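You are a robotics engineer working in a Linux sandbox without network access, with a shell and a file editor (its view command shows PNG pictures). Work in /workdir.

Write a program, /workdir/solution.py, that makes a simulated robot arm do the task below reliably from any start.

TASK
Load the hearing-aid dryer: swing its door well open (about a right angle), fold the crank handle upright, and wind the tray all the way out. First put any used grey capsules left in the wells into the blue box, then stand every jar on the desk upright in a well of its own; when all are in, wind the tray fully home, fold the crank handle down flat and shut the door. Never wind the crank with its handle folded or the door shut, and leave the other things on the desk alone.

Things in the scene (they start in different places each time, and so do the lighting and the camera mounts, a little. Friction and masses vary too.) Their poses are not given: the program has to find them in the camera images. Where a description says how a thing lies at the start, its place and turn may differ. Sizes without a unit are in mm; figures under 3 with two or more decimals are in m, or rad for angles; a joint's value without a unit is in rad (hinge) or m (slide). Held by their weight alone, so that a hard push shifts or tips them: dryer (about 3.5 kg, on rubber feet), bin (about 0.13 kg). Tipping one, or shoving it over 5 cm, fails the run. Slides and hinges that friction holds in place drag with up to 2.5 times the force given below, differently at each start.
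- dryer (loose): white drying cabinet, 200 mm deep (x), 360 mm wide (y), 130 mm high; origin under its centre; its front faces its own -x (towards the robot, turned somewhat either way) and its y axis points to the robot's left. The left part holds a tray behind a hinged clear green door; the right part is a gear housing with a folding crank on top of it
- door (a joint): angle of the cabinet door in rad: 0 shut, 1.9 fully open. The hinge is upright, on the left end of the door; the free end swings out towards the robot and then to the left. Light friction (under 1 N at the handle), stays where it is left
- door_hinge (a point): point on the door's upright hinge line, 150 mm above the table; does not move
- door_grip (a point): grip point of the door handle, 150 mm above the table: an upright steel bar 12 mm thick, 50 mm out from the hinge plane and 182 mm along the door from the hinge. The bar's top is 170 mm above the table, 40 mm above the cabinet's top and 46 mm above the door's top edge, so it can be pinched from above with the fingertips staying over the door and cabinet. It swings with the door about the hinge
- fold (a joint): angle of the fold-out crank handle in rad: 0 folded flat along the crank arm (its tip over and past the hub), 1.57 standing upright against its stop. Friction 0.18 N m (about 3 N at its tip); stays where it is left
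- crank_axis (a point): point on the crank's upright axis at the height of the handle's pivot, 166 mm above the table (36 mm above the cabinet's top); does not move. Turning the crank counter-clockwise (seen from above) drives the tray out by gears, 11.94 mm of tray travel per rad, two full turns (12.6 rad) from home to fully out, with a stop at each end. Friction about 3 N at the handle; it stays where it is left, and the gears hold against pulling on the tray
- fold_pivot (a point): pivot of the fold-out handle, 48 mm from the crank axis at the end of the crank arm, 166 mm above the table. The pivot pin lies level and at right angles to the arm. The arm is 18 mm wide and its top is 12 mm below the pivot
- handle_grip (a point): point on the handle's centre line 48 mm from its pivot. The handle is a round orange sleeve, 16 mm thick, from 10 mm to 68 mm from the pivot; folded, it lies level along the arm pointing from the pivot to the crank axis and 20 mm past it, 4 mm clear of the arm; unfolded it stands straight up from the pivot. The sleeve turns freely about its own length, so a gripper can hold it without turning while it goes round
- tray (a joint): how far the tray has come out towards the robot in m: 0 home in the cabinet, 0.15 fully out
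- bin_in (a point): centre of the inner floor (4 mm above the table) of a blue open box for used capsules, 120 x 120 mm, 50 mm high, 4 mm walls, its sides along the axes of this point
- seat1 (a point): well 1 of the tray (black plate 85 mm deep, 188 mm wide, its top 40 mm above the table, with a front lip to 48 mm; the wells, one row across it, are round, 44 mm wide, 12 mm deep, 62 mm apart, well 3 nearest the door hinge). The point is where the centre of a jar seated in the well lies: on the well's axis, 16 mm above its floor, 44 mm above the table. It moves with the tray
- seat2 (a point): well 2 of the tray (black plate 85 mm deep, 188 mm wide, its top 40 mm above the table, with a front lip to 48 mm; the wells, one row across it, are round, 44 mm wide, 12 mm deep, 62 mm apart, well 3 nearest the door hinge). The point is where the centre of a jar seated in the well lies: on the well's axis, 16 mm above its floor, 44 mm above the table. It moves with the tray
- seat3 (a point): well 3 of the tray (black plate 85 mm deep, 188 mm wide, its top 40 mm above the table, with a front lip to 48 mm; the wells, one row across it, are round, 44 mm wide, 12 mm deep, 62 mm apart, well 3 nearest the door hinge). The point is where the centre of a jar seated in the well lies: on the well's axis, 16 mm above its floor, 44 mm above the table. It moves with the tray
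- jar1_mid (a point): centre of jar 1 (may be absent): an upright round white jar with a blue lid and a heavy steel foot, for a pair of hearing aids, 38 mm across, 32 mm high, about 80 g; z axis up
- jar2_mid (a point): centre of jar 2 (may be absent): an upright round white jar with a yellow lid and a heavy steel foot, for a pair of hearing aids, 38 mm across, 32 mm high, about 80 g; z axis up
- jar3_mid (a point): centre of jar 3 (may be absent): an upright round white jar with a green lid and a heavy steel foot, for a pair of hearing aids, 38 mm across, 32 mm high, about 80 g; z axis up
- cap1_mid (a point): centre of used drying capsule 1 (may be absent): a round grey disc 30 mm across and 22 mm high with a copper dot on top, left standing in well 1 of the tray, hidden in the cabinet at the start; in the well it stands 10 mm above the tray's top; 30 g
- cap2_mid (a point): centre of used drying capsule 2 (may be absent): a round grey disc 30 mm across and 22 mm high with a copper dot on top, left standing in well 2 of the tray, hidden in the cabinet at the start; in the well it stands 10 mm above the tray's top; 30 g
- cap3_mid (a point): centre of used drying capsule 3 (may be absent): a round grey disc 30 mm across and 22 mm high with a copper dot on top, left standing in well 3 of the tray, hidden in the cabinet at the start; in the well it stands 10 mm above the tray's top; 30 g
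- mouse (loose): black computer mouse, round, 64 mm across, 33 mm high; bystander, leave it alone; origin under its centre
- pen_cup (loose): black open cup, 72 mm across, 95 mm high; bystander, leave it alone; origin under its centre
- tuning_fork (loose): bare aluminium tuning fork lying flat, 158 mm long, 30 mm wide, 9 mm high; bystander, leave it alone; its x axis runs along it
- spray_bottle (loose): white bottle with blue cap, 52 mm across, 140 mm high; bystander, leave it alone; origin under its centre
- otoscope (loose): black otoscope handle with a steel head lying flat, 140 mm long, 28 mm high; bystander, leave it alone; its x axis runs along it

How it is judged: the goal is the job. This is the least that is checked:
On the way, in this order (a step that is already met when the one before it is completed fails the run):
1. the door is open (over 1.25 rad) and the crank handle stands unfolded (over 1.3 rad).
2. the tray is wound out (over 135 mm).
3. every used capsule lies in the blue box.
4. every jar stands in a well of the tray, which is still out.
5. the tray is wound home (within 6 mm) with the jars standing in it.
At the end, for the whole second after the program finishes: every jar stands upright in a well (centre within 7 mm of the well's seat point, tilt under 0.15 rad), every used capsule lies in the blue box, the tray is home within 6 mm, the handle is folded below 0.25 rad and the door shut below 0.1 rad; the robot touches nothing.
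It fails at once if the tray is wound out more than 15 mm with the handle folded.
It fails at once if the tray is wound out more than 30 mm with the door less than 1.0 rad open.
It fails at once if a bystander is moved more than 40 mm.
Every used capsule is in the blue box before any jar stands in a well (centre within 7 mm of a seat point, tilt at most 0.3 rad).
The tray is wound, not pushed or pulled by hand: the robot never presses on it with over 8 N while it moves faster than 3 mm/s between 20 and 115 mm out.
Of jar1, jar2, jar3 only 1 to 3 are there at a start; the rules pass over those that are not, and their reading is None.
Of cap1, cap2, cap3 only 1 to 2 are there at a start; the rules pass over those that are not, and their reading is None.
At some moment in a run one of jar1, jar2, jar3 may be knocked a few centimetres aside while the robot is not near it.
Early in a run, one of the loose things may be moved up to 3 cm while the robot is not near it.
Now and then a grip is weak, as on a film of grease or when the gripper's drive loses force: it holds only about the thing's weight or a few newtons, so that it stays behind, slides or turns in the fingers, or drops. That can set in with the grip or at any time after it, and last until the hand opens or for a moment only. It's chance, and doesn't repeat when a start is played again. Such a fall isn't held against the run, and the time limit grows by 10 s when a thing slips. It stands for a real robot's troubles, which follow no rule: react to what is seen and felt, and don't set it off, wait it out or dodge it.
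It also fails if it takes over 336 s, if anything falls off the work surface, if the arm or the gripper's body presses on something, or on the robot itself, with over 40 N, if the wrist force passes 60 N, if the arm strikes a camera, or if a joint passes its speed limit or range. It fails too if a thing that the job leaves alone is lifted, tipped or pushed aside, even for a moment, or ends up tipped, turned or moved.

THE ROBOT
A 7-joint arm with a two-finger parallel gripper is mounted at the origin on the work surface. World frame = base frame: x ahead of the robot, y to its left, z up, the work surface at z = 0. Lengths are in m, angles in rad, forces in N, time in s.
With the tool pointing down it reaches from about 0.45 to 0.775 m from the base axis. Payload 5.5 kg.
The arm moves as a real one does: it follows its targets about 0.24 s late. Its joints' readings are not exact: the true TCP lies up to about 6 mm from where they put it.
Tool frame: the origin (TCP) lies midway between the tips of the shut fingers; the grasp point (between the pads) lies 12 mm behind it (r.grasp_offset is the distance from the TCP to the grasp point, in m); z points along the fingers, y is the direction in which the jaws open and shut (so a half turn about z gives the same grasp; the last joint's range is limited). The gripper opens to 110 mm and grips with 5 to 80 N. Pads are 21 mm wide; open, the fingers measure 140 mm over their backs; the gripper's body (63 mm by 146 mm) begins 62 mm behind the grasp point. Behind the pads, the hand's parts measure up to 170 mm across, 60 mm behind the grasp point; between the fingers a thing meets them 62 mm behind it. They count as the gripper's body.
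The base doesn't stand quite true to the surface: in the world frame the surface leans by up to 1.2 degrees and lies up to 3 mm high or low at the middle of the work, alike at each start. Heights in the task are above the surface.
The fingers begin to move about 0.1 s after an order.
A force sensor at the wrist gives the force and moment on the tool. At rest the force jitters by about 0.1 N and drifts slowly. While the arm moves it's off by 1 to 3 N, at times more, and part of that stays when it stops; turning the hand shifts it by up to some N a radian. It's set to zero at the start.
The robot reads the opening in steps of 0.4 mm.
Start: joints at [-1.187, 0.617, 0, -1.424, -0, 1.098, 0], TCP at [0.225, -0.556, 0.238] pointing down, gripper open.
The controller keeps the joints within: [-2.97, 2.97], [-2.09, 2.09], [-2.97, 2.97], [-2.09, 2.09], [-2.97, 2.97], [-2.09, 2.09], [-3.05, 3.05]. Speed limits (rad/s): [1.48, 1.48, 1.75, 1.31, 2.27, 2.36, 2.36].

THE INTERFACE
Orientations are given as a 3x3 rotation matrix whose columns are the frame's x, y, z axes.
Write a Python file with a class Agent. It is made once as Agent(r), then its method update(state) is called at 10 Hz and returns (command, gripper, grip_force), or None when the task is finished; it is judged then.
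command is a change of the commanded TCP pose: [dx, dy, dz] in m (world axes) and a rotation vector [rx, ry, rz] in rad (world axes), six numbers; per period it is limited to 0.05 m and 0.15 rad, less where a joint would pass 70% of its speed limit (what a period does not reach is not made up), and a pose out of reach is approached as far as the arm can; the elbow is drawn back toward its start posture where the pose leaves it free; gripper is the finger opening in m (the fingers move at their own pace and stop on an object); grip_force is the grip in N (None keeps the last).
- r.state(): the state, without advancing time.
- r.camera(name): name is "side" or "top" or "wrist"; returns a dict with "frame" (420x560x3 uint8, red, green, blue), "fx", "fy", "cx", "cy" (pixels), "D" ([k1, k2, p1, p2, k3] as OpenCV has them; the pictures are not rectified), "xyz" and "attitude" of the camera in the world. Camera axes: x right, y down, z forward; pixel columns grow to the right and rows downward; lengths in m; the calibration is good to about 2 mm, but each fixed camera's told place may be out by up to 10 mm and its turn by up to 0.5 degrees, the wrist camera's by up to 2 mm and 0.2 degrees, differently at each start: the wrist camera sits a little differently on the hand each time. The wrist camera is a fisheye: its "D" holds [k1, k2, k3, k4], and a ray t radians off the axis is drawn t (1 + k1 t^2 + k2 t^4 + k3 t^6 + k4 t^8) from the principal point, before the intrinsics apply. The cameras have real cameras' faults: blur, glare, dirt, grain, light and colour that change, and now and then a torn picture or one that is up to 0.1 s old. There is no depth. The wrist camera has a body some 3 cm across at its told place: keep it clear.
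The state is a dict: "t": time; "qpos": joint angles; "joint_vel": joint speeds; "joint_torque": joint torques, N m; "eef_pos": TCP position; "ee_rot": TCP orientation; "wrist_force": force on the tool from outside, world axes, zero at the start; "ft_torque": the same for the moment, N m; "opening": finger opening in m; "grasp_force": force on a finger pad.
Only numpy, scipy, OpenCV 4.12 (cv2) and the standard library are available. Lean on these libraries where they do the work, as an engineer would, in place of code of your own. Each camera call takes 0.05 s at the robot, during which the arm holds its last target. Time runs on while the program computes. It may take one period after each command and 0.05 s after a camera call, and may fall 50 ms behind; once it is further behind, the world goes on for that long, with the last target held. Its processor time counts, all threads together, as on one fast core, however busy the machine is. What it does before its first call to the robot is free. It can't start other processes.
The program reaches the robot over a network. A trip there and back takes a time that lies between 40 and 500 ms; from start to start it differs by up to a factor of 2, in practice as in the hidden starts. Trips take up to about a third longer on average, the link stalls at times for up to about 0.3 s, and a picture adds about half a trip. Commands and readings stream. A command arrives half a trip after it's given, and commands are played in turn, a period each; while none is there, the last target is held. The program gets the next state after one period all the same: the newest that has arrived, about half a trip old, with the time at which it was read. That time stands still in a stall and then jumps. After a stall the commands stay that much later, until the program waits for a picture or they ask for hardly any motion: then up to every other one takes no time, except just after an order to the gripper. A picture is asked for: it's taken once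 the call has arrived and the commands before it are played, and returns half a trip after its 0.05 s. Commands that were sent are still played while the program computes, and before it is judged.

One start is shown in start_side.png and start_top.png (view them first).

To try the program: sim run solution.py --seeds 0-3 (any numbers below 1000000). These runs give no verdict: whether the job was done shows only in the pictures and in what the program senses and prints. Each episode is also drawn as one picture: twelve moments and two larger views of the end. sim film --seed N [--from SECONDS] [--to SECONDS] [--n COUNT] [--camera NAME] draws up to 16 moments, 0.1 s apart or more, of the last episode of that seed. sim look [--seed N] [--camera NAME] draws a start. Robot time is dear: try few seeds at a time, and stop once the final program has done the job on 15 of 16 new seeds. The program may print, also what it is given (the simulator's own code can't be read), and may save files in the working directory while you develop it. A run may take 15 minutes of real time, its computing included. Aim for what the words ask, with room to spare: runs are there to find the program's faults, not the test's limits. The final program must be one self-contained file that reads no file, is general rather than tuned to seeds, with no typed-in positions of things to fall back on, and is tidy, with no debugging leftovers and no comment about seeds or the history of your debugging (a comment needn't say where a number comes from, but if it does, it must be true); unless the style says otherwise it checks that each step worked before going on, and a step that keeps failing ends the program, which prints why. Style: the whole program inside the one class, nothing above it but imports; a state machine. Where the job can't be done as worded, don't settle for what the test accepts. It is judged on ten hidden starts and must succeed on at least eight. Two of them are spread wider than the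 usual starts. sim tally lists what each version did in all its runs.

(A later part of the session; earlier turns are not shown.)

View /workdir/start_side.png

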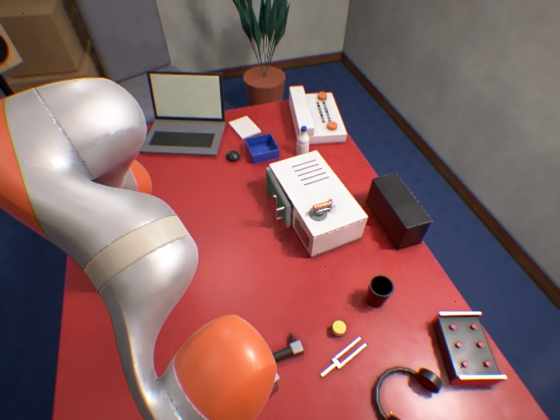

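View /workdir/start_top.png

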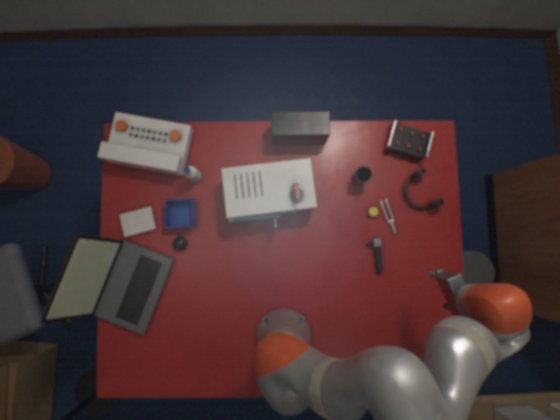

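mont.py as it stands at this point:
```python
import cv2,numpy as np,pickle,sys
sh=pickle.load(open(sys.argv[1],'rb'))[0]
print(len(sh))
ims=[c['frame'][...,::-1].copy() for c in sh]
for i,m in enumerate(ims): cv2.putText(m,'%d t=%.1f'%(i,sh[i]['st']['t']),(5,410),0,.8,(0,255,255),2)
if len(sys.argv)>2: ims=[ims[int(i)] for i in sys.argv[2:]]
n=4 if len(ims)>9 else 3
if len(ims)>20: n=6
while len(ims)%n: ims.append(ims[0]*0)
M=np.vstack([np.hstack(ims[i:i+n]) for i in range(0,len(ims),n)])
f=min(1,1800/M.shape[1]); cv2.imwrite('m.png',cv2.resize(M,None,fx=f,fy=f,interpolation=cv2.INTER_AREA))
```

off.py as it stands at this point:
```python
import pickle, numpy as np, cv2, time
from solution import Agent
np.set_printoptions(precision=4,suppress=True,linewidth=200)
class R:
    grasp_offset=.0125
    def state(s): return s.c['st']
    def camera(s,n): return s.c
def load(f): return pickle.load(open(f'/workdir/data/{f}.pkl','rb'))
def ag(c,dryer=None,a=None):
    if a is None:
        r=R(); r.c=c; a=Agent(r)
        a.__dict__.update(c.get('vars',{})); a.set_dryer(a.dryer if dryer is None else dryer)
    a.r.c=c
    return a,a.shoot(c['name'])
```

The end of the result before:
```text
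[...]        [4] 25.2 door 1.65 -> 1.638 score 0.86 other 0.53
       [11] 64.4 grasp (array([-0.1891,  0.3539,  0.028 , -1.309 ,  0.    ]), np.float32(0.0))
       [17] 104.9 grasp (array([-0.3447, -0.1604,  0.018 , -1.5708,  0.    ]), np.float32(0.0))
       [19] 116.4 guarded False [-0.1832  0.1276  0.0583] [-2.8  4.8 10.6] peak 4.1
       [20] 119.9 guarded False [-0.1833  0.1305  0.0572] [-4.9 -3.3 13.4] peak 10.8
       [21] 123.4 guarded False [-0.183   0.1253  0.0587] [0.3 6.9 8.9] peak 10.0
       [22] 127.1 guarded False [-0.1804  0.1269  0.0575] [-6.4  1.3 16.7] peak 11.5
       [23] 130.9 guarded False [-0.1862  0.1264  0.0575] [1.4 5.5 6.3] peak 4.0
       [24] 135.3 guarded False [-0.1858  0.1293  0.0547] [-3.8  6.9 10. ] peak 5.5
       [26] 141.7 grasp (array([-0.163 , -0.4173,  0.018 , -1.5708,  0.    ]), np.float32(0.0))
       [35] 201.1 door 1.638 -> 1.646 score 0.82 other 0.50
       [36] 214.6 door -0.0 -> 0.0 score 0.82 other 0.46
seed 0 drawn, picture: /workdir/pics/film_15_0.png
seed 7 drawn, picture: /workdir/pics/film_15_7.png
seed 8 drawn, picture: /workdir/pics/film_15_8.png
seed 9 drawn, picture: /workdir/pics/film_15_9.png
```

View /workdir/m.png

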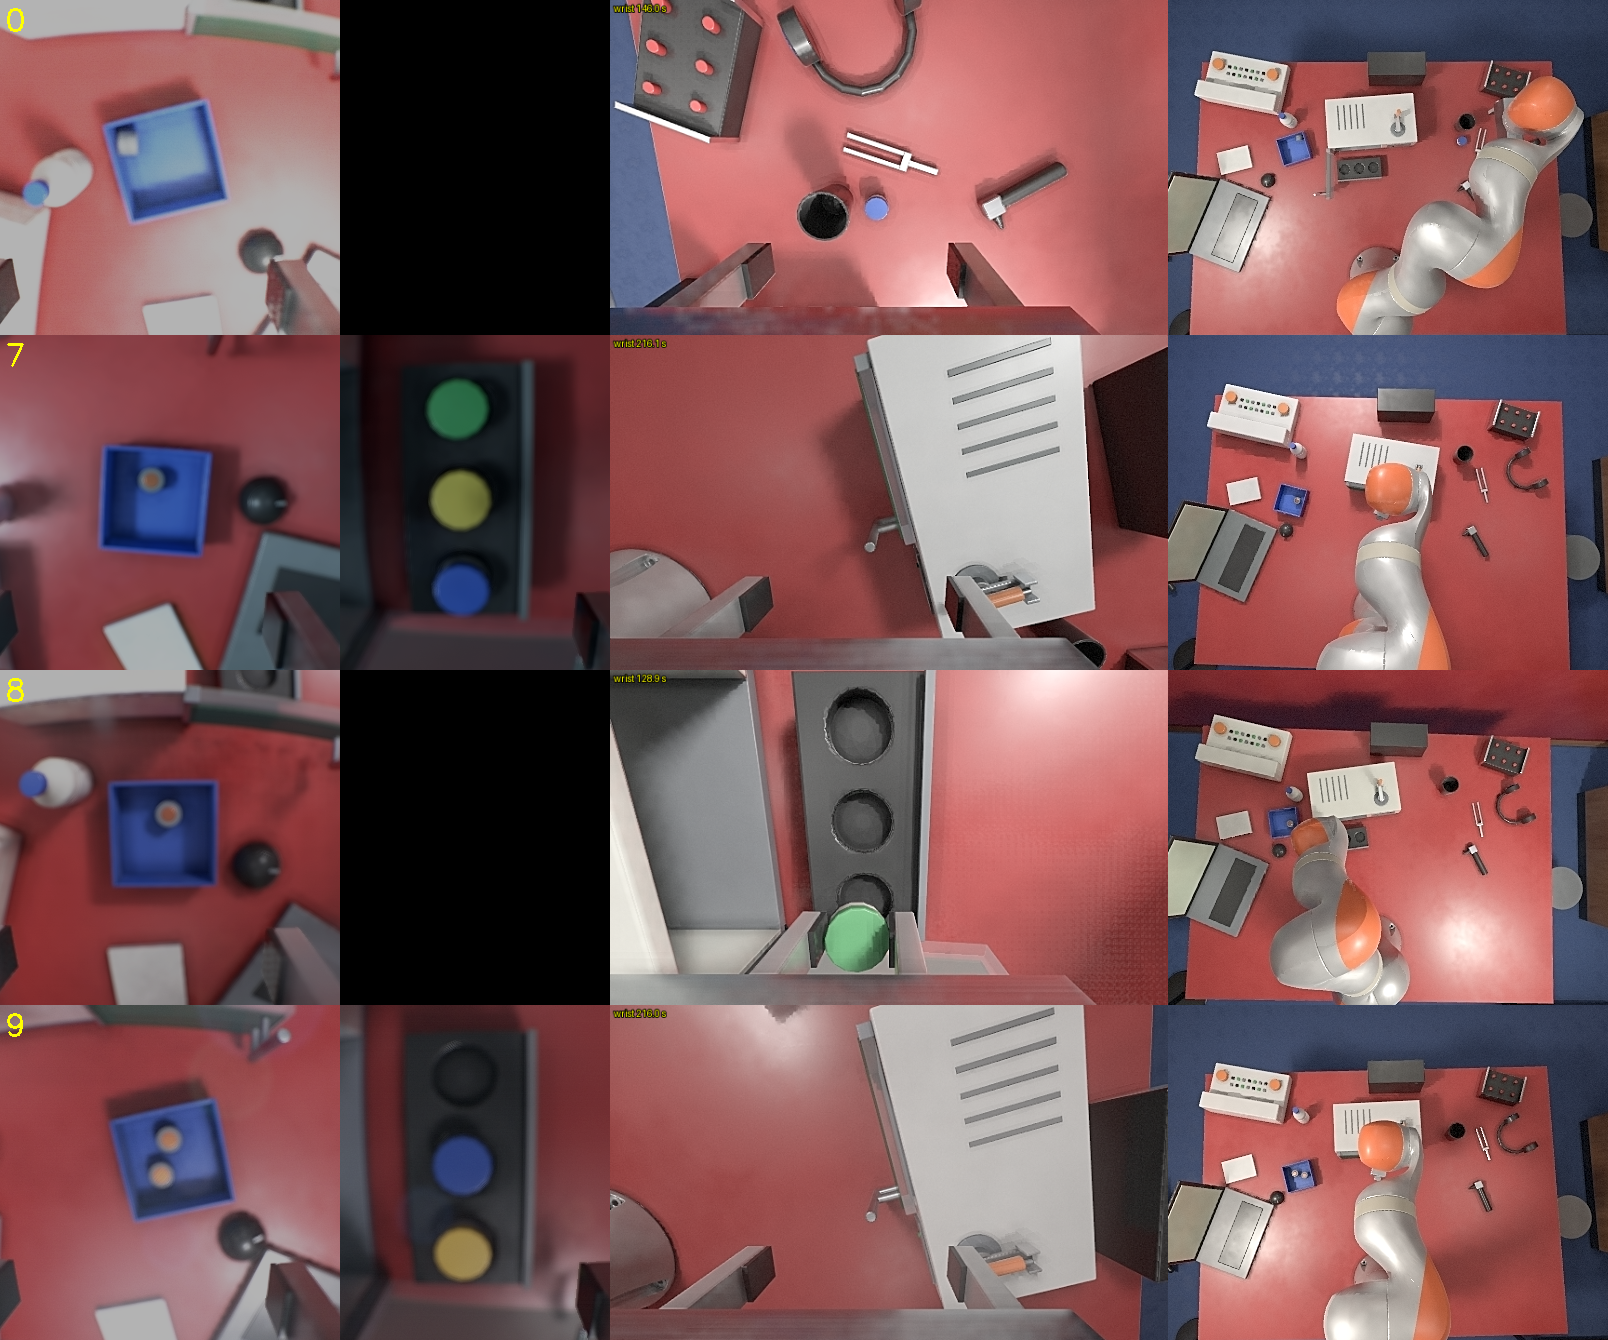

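```bash
cd /workdir; cat > sec.sh <<'E'
awk -v s="seed $1:" -v a=$2 -v b=$3 'index($0,"seed ")==1{on=index($0,s)==1} on&&($1!~/^\[/||($2>=a&&$2<=b))' ${4:-o.txt}
E
bash sec.sh 0 84 118; bash sec.sh 8 90 118; bash sec.sh 9 100 140; python3 mont.py data/s0.pkl 15 16 17 18 19 20; cp m.png m2.png;  python3 mont.py data/s8.pkl 17 18 19; cp m.png m3.png; python3 mont.py data/s9.pkl 18 19 20; python3 -c "
import cv2,numpy as np
cv2.imwrite('m.png',np.vstack([cv2.imread(f) for f in('m2.png','m3.png','m.png')]))"
```

View /workdir/m.png

```text
seed 0: ran (145.98 s, 3.54 s of it while the program computed)
  peaks : {'wrist_N': 13.12, 'joint_speed': 0.61}
       [14] 84.6 fit tray [-0.1842  0.0655  0.0359] 0.75
       [14] 84.6 spots copper []
       [14] 84.6 spots copper []
       [14] 84.6 spots copper []
       [14] 84.6 -> find_jars
       [15] 88.0 spots blue [(0.16, [-0.099, -0.391, 0.032])]
       [15] 88.0 fit None [-0.0994 -0.3921  0.032 ] 0.75
       [15] 88.0 spots yellow [(0.01, [0.06, -0.033, 0.032])]
       [15] 88.0 spots yellow [(0.02, [-0.163, 0.535, 0.032]), (0.02, [-0.02, 0.54, 0.032]), (0.01, [0.022, 0.48, 0.032])]
       [15] 88.0 spots yellow []
       [15] 88.0 spots green []
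       [15] 88.0 spots green [(0.01, [0.046, -0.158, 0.032])]
       [15] 88.0 spots green []
       [15] 88.0 -> pick_jar
       [16] 94.1 spots blue []
       [17] 95.5 spots blue [(0.01, [-0.002, -0.378, 0.032])]
    96 s, pick_jar: the blue jar is not where it seemed to be; trying again.
       [17] 95.5 -> find_jars
       [18] 101.0 spots blue [(0.2, [-0.032, 0.286, 0.032]), (0.2, [-0.099, -0.391, 0.032]), (0.05, [-0.027, 0.34, 0.032])]
       [18] 101.0 fit None [-0.0282  0.284   0.032 ] 0.6
       [18] 101.0 spots yellow [(0.01, [-0.246, 0.217, 0.032])]
       [18] 101.0 spots green []
       [18] 101.0 -> pick_jar
       [19] 104.3 spots blue [(0.29, [-0.054, 0.391, 0.032]), (0.09, [-0.114, 0.291, 0.032]), (0.05, [-0.05, 0.301, 0.032])]
       [19] 104.3 fit None [-0.0507  0.3893  0.032 ] 0.4
       [19] 104.3 fit None [-0.1066  0.29    0.032 ] 0.52
       [19] 104.3 grasp (array([-0.1066,  0.29  ,  0.018 , -1.1781,  0.    ]), np.float64(0.42073494167198683))
       [20] 106.6 fit None [-0.1044  0.2929  0.032 ] 0.23
    107 s, pick_jar: the blue jar has moved; trying again.
       [21] 108.8 spots blue [(0.26, [-0.05, 0.39, 0.032]), (0.24, [-0.097, 0.38, 0.032]), (0.04, [-0.05, 0.302, 0.032])]
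       [21] 108.8 fit None [-0.0462  0.3947  0.032 ] 0.38
       [21] 108.8 fit None [-0.0965  0.3788  0.032 ] 0.44
       [22] 110.3 spots blue [(0.26, [-0.107, 0.378, 0.032]), (0.26, [-0.059, 0.39, 0.032]), (0.06, [-0.052, 0.3, 0.032])]
       [22] 110.3 fit None [-0.1129  0.3696  0.032 ] 0.42
       [22] 110.3 fit None [-0.0481  0.3943  0.032 ] 0.4
       [22] 110.3 fit None [-0.0559  0.306   0.032 ] 0.46
    110 s, pick_jar: the blue jar is not where it seemed to be; trying again.
       [22] 110.3 -> find_jars
       [23] 113.4 spots blue [(0.13, [-0.099, -0.391, 0.032])]
       [23] 113.4 fit None [-0.0993 -0.3924  0.032 ] 0.75
       [23] 113.4 spots yellow [(0.01, [0.06, -0.033, 0.032])]
       [23] 113.4 spots green []
       [23] 113.4 -> pick_jar
    120 s, pick_jar: the blue jar is not where it seemed to be; trying again.
    133 s, pick_jar: the blue jar is not where it seemed to be; trying again.
    Giving up, pick_jar keeps failing: the blue jar is not where it seemed to be.
seed 8: ran (128.87 s, 1.81 s of it while the program computed)
  peaks : {'wrist_N': 20.52, 'joint_speed': 0.61}
       [15] 90.0 spots blue [(0.03, [-0.036, -0.096, 0.032]), (0.02, [0.002, -0.438, 0.032]), (0.01, [-0.216, 0.139, 0.032])]
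       [15] 90.0 spots blue [(0.02, [0.064, 0.286, 0.032]), (0.02, [-0.121, 0.372, 0.032]), (0.01, [-0.024, 0.279, 0.032])]
       [15] 90.0 spots blue [(0.04, [-0.06, 0.357, 0.032]), (0.04, [-0.209, 0.122, 0.032]), (0.03, [-0.209, 0.072, 0.032])]
       [15] 90.0 spots yellow []
       [15] 90.0 spots yellow [(0.07, [-0.209, -0.424, 0.032]), (0.05, [-0.06, -0.156, 0.032]), (0.04, [0.038, 0.262, 0.032])]
       [15] 90.0 spots yellow [(0.02, [-0.24, 0.488, 0.032]), (0.02, [-0.216, -0.441, 0.032])]
       [15] 90.0 spots green [(0.13, [-0.212, -0.424, 0.032])]
       [15] 90.0 fit None [-0.2117 -0.4263  0.032 ] 1.0
       [15] 90.0 -> pick_jar
       [16] 96.5 spots green [(0.16, [-0.212, -0.426, 0.032])]
       [16] 96.5 fit None [-0.2126 -0.4271  0.032 ] 1.0
       [16] 96.5 grasp (array([-0.2126, -0.4271,  0.018 , -1.5708,  0.    ]), np.float32(0.0))
       [17] 98.6 fit None [-0.2111 -0.4308  0.032 ] 0.56
       [17] 100.9 take None 0.0372 20.0 [-0.6  0.4  2.3]
       [17] 102.2 -> carry_jar
       [18] 107.0 fit None [-0.1863  0.131   0.0965] 0.89
       [18] 107.0 -> seat_jar
       [18] 108.8 guarded False [-0.1845  0.1307  0.0653] [-2.1 -6.6 12.6] peak 9.9
    110 s, seat_jar: the green jar met the rim of its well; trying again.
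       [19] 110.2 fit None [-0.1863  0.1299  0.0981] 0.82
       [19] 111.8 guarded False [-0.1845  0.1349  0.0654] [-2.9 -3.7 16. ] peak 6.6
    113 s, seat_jar: the green jar met the rim of its well; trying again.
       [20] 113.3 fit None [-0.1862  0.1306  0.097 ] 0.78
       [20] 115.2 guarded False [-0.1847  0.1282  0.0637] [-0.8 -7.9 10.4] peak 4.9
    116 s, seat_jar: the green jar met the rim of its well; trying again.
       [21] 116.6 fit None [-0.1877  0.1302  0.0996] 0.69
    120 s, seat_jar: the green jar met the rim of its well; trying again.
    124 s, seat_jar: the green jar met the rim of its well; trying again.
    Giving up, seat_jar keeps failing: the green jar met the rim of its well.
seed 9: ran (215.99 s, 1.95 s of it while the program computed)
  peaks : {'wrist_N': 17.29, 'joint_speed': 0.55}
       [16] 101.7 spots blue [(0.2, [-0.163, -0.416, 0.032]), (0.02, [-0.042, -0.096, 0.032]), (0.01, [-0.033, -0.357, 0.032])]
       [16] 101.7 fit None [-0.1631 -0.4173  0.032 ] 0.94
       [16] 101.7 spots yellow [(0.16, [-0.344, -0.16, 0.032])]
       [16] 101.7 fit None [-0.3438 -0.1597  0.032 ] 1.0
       [16] 101.7 spots green []
       [16] 101.7 spots green []
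       [16] 101.7 spots green []
       [16] 101.7 -> pick_jar
       [17] 104.9 spots yellow [(0.2, [-0.344, -0.162, 0.032])]
       [17] 104.9 fit None [-0.3447 -0.1604  0.032 ] 1.0
       [17] 104.9 grasp (array([-0.3447, -0.1604,  0.018 , -1.5708,  0.    ]), np.float32(0.0))
       [18] 107.0 fit None [-0.3435 -0.1589  0.032 ] 0.94
       [18] 109.4 take None 0.0392 19.7 [-0.8 -0.   4. ]
       [18] 110.7 -> carry_jar
       [19] 114.2 fit None [-0.1885  0.1307  0.1014] 1.0
       [19] 114.2 -> seat_jar
       [19] 116.4 guarded False [-0.1832  0.1276  0.0583] [-2.8  4.8 10.6] peak 4.1
    118 s, seat_jar: the yellow jar met the rim of its well; trying again.
       [20] 117.7 fit None [-0.1884  0.1306  0.1014] 0.94
       [20] 119.9 guarded False [-0.1833  0.1305  0.0572] [-4.9 -3.3 13.4] peak 10.8
    121 s, seat_jar: the yellow jar met the rim of its well; trying again.
       [21] 121.2 fit None [-0.1886  0.1302  0.102 ] 0.93
       [21] 123.4 guarded False [-0.183   0.1253  0.0587] [0.3 6.9 8.9] peak 10.0
    125 s, seat_jar: the yellow jar met the rim of its well; trying again.
       [22] 124.9 fit None [-0.1882  0.1313  0.1015] 0.93
       [22] 127.1 guarded False [-0.1804  0.1269  0.0575] [-6.4  1.3 16.7] peak 11.5
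    128 s, seat_jar: the yellow jar met the rim of its well; trying again.
       [23] 128.4 fit None [-0.1884  0.1319  0.1007] 0.8
       [23] 130.9 guarded False [-0.1862  0.1264  0.0575] [1.4 5.5 6.3] peak 4.0
    132 s, seat_jar: the yellow jar met the rim of its well; trying again.
       [24] 132.2 fit None [-0.1853  0.1316  0.098 ] 0.39
       [24] 134.6 guarded True [-0.1859  0.1291  0.0554] [ 0.2 -0.1 -0.1] peak 0.6
       [24] 135.3 guarded False [-0.1858  0.1293  0.0547] [-3.8  6.9 10. ] peak 5.5
       [24] 136.2 -> check_jar
       [25] 137.9 fit tray [-0.1858  0.0669  0.0407] 0.85
       [25] 137.9 fit None [-0.1843  0.1274  0.0617] 1.0
       [25] 137.9 -> pick_jar
    Done
32
24
37
```

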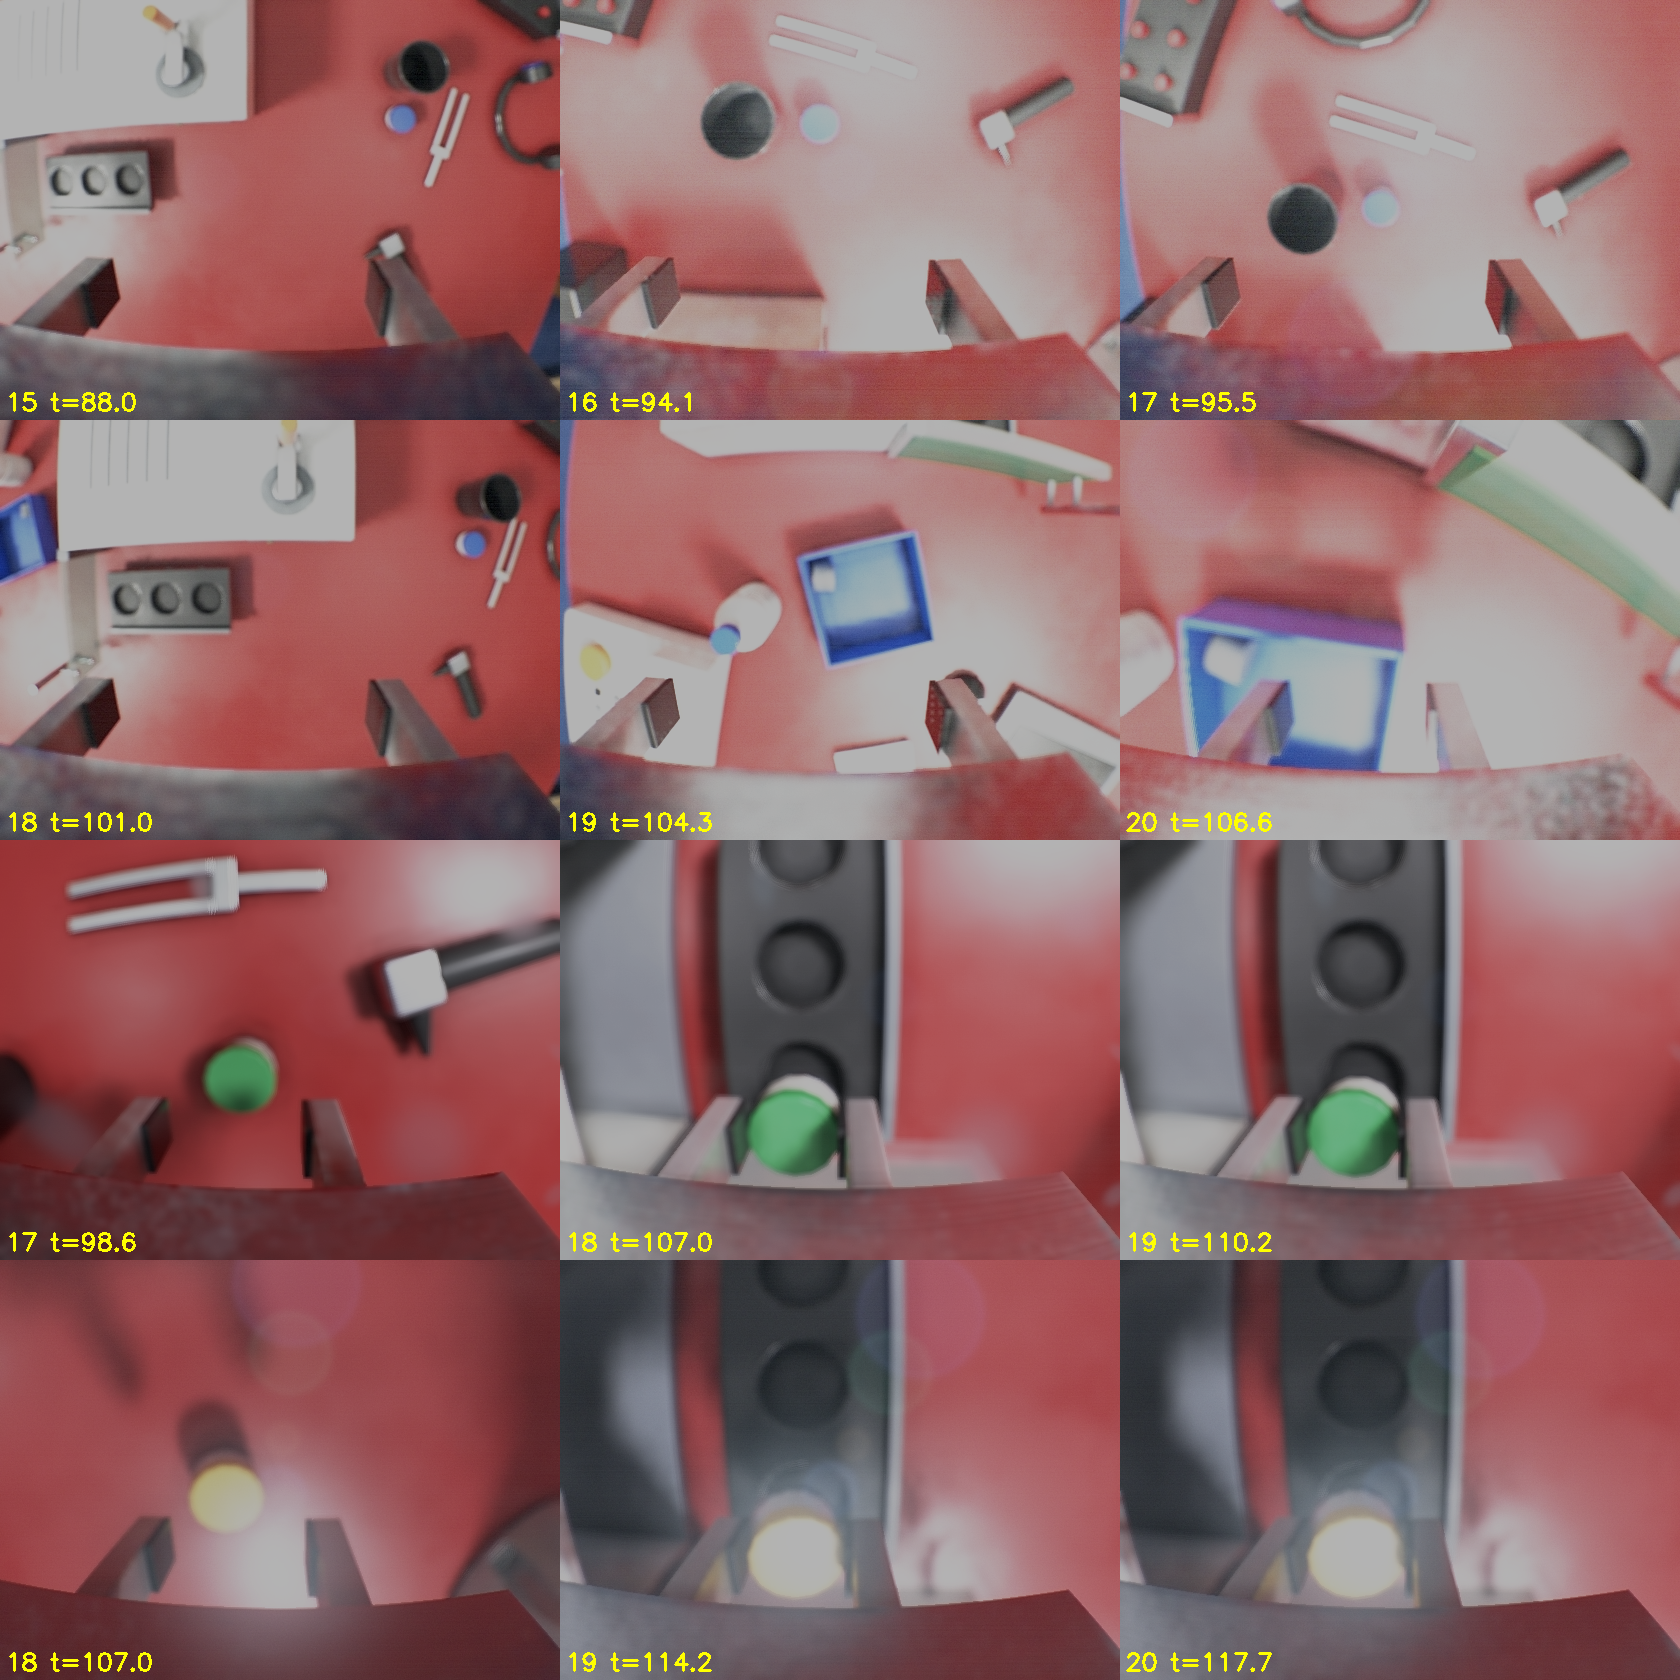

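```bash
cd /workdir; grep -E '^seed.*ran|fit tray|fit None \[-?0?.00' o.txt; bash sec.sh 8 0 62 | grep fit; cat > t8.py <<'E'
from off import *
import sys
out=[]
for f,ii in (('s8',(14,18)),('s9',(15,19)),('s3',(20,23))):
  sh,log=load(f)
  row=[]
  for i in ii:
    a,s=ag(sh[i]); a.tray=sh[ii[1]]['vars']['tray']
    P=a.grid(a.tray,.11,.0004); im=a.sample(s['frame'],a.project(s,P))[...,::-1]*1.8; im=np.clip(im,0,255).astype('u1').copy()
    for p in np.vstack([a.circle(a.well(w),.022,24)[:,0] for w in range(3)]+[a.rectangle(a.tray,(.085,.188),12)[:,0]]): cv2.circle(im,tuple(int(round(v)) for v in ((p-P[0,0])/.0004)[1::-1]),1,(0,255,255),-1)
    row.append(im[120:430]); print(a.to_local(s['tcp']),a.tray)
  tcp=a.to_local(s['tcp']); im=cv2.resize(s['frame'][185:340,150:340,::-1].copy(),None,fx=2,fy=2,interpolation=cv2.INTER_CUBIC)
  l,_=a.fit_lid(s,tcp+[0,0,.014],.003)
  for p in a.project(s,a.cylinder(l-[0,0,.032],.019,.032)): cv2.circle(im,tuple(int(round(v)) for v in (p-[150,185])*2+.5),1,(0,0,255),-1)
  out.append(np.hstack(row+[im]))
cv2.imwrite('m.png',np.vstack(out))
sh,log=load('s8'); a,_=ag(sh[18])
for l in log:
    if 107<l[0]['t']<109.5: print(round(l[0]['t'],2),a.to_local(l[0]['eef_pos']),l[0]['wrist_force'].round(1),l[0]['ft_torque'].round(2),l[0]['opening'],round(l[0]['grasp_force'],1))
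E
python3 t8.py
```

View /workdir/m.png

```text
seed 0: ran (145.98 s, 3.54 s of it while the program computed)
       [2] 7.8 fit None [-0.0013  0.0004  0.0009] 0.96
       [12] 69.3 fit tray [-0.1844  0.0655  0.0355] 0.72
       [14] 84.6 fit tray [-0.1842  0.0655  0.0359] 0.75
seed 7: ran (216.07 s, 1.85 s of it while the program computed)
       [2] 8.1 fit None [-0.0004 -0.0007  0.0004] 0.97
       [12] 67.1 fit tray [-0.1849  0.068   0.0392] 0.94
       [14] 84.0 fit tray [-0.185   0.0679  0.0393] 0.85
       [19] 106.6 fit tray [-0.1849  0.0676  0.0395] 0.92
       [23] 127.6 fit tray [-0.1848  0.0678  0.039 ] 0.85
       [29] 157.7 fit tray [-0.1849  0.0679  0.039 ] 0.86
seed 8: ran (128.87 s, 1.81 s of it while the program computed)
       [2] 8.5 fit None [-0.0008 -0.0009  0.0003] 0.98
       [12] 69.6 fit tray [-0.1855  0.0691  0.0393] 0.84
       [14] 86.6 fit tray [-0.1855  0.0689  0.0391] 0.88
seed 9: ran (215.99 s, 1.95 s of it while the program computed)
       [2] 7.9 fit None [-0.0003  0.0007  0.0004] 0.97
       [12] 67.4 fit tray [-0.1859  0.0671  0.0405] 0.82
       [14] 84.8 fit tray [-0.1859  0.0671  0.0404] 0.82
       [25] 137.9 fit tray [-0.1858  0.0669  0.0407] 0.85
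       [29] 158.2 fit tray [-0.1858  0.0668  0.0411] 0.85
       [2] 8.5 fit None [-0.0008 -0.0009  0.0003] 0.98
       [2] 8.5 fit white [ 0.6437  0.0909  0.0034  0.1562 -0.0051 -0.0044  0.0002] 1.0
       [3] 14.0 fit white [ 0.644   0.0905  0.0038  0.154  -0.0051 -0.0043  0.0005] 1.0
       [5] 30.4 fit white [ 0.6444  0.0916  0.0047  0.1569 -0.0051 -0.0041 -0.0007] 1.0
       [6] 40.5 fit white [ 0.6445  0.0915  0.0047  0.1567 -0.005  -0.0039 -0.0008] 1.0
       [7] 61.8 fit white [ 0.6444  0.0915  0.0046  0.1573 -0.005  -0.0037 -0.0007] 1.0
[-0.185   0.102   0.1601] [-0.1855  0.0689  0.0401]
[-0.1855  0.1309  0.0851] [-0.1855  0.0689  0.0401]
[-0.1786  0.3709  0.3199] [-0.1859  0.0671  0.0414]
[-0.1859  0.1291  0.0851] [-0.1859  0.0671  0.0414]
[-0.185   0.1021  0.16  ] [-0.1838  0.0665  0.04  ]
[-0.1839  0.0665  0.0851] [-0.1838  0.0665  0.04  ]
107.1 [-0.1855  0.1309  0.085 ] [-0.2  0.4 -0.8] [-0.   -0.02  0.  ] 0.037224 20.0
107.21 [-0.1854  0.1309  0.0847] [-0.2  0.3 -0.4] [-0.01 -0.02 -0.01] 0.037224 20.0
107.3 [-0.1854  0.1309  0.0838] [-0.4  0.3 -0.4] [-0.    0.   -0.01] 0.037224 20.0
107.4 [-0.1853  0.1309  0.0817] [-0.1  0.7 -0.1] [-0.01 -0.   -0.01] 0.037224 20.0
107.51 [-0.1851  0.1309  0.0781] [-0.4  0.6 -1. ] [ 0.01 -0.01 -0.02] 0.037224 20.0
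107.61 [-0.185   0.1309  0.0743] [-0.5  0.5 -1.1] [ 0.   -0.01 -0.01] 0.037224 20.0
107.71 [-0.1848  0.1308  0.071 ] [-0.4  0.3 -0.7] [ 0.   -0.01 -0.  ] 0.037224 20.0
107.8 [-0.1848  0.1308  0.0687] [-0.3  0.3 -1. ] [ 0.01  0.01 -0.01] 0.037224 20.0
107.91 [-0.1847  0.1308  0.0671] [-0.2  0.3 -1.3] [ 0.01 -0.01 -0.01] 0.037224 20.0
108.01 [-0.1847  0.1308  0.0664] [-0.2  0.4 -1. ] [ 0.01  0.   -0.01] 0.037224 20.0
108.11 [-0.1846  0.1308  0.066 ] [-0.5  0.3 -0.7] [-0.01 -0.02 -0.02] 0.037224 20.0
108.21 [-0.1846  0.1308  0.0658] [-0.4  0.2 -0.9] [-0. -0. -0.] 0.03762 8.0
108.31 [-0.1846  0.1308  0.0657] [-0.5  0.  -0.6] [-0.01  0.01 -0.  ] 0.03762 8.0
108.41 [-0.1846  0.1308  0.0654] [-0.5  0.1 -0.6] [ 0.    0.01 -0.01] 0.03762 8.0
108.5 [-0.1846  0.1308  0.065 ] [-0.4  0.3 -0.6] [-0.   -0.01 -0.01] 0.03762 8.0
108.6 [-0.1846  0.1308  0.0642] [-0.7 -0.1  1.4] [-0.06 -0.01 -0.  ] 0.03762 8.0
108.71 [-0.1845  0.1307  0.0633] [-0.8 -3.6  8.4] [-0.7   0.06 -0.03] 0.03762 8.0
108.81 [-0.1846  0.1305  0.0623] [-1.6 -6.5 11.9] [-1.25  0.24 -0.  ] 0.03762 8.0
108.91 [-0.1846  0.1304  0.0622] [-1.4 -5.2  8.9] [-1.03  0.26 -0.01] 0.03762 8.0
109.01 [-0.1847  0.1307  0.0634] [-0.3  0.3 -0.7] [-0.03  0.05 -0.  ] 0.03762 8.0
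109.01 [-0.1847  0.1307  0.0634] [-0.3  0.3 -0.7] [-0.03  0.05 -0.  ] 0.03762 8.0
109.21 [-0.1847  0.1307  0.0674] [-0.4  0.6 -1. ] [ 0.01 -0.01 -0.02] 0.03762 8.0
109.31 [-0.1848  0.1307  0.0694] [-0.2  0.5 -1. ] [-0. -0. -0.] 0.03762 8.0
109.41 [-0.1849  0.1308  0.0724] [-0.4  0.9 -1. ] [ 0.   -0.01  0.  ] 0.03762 8.0
```

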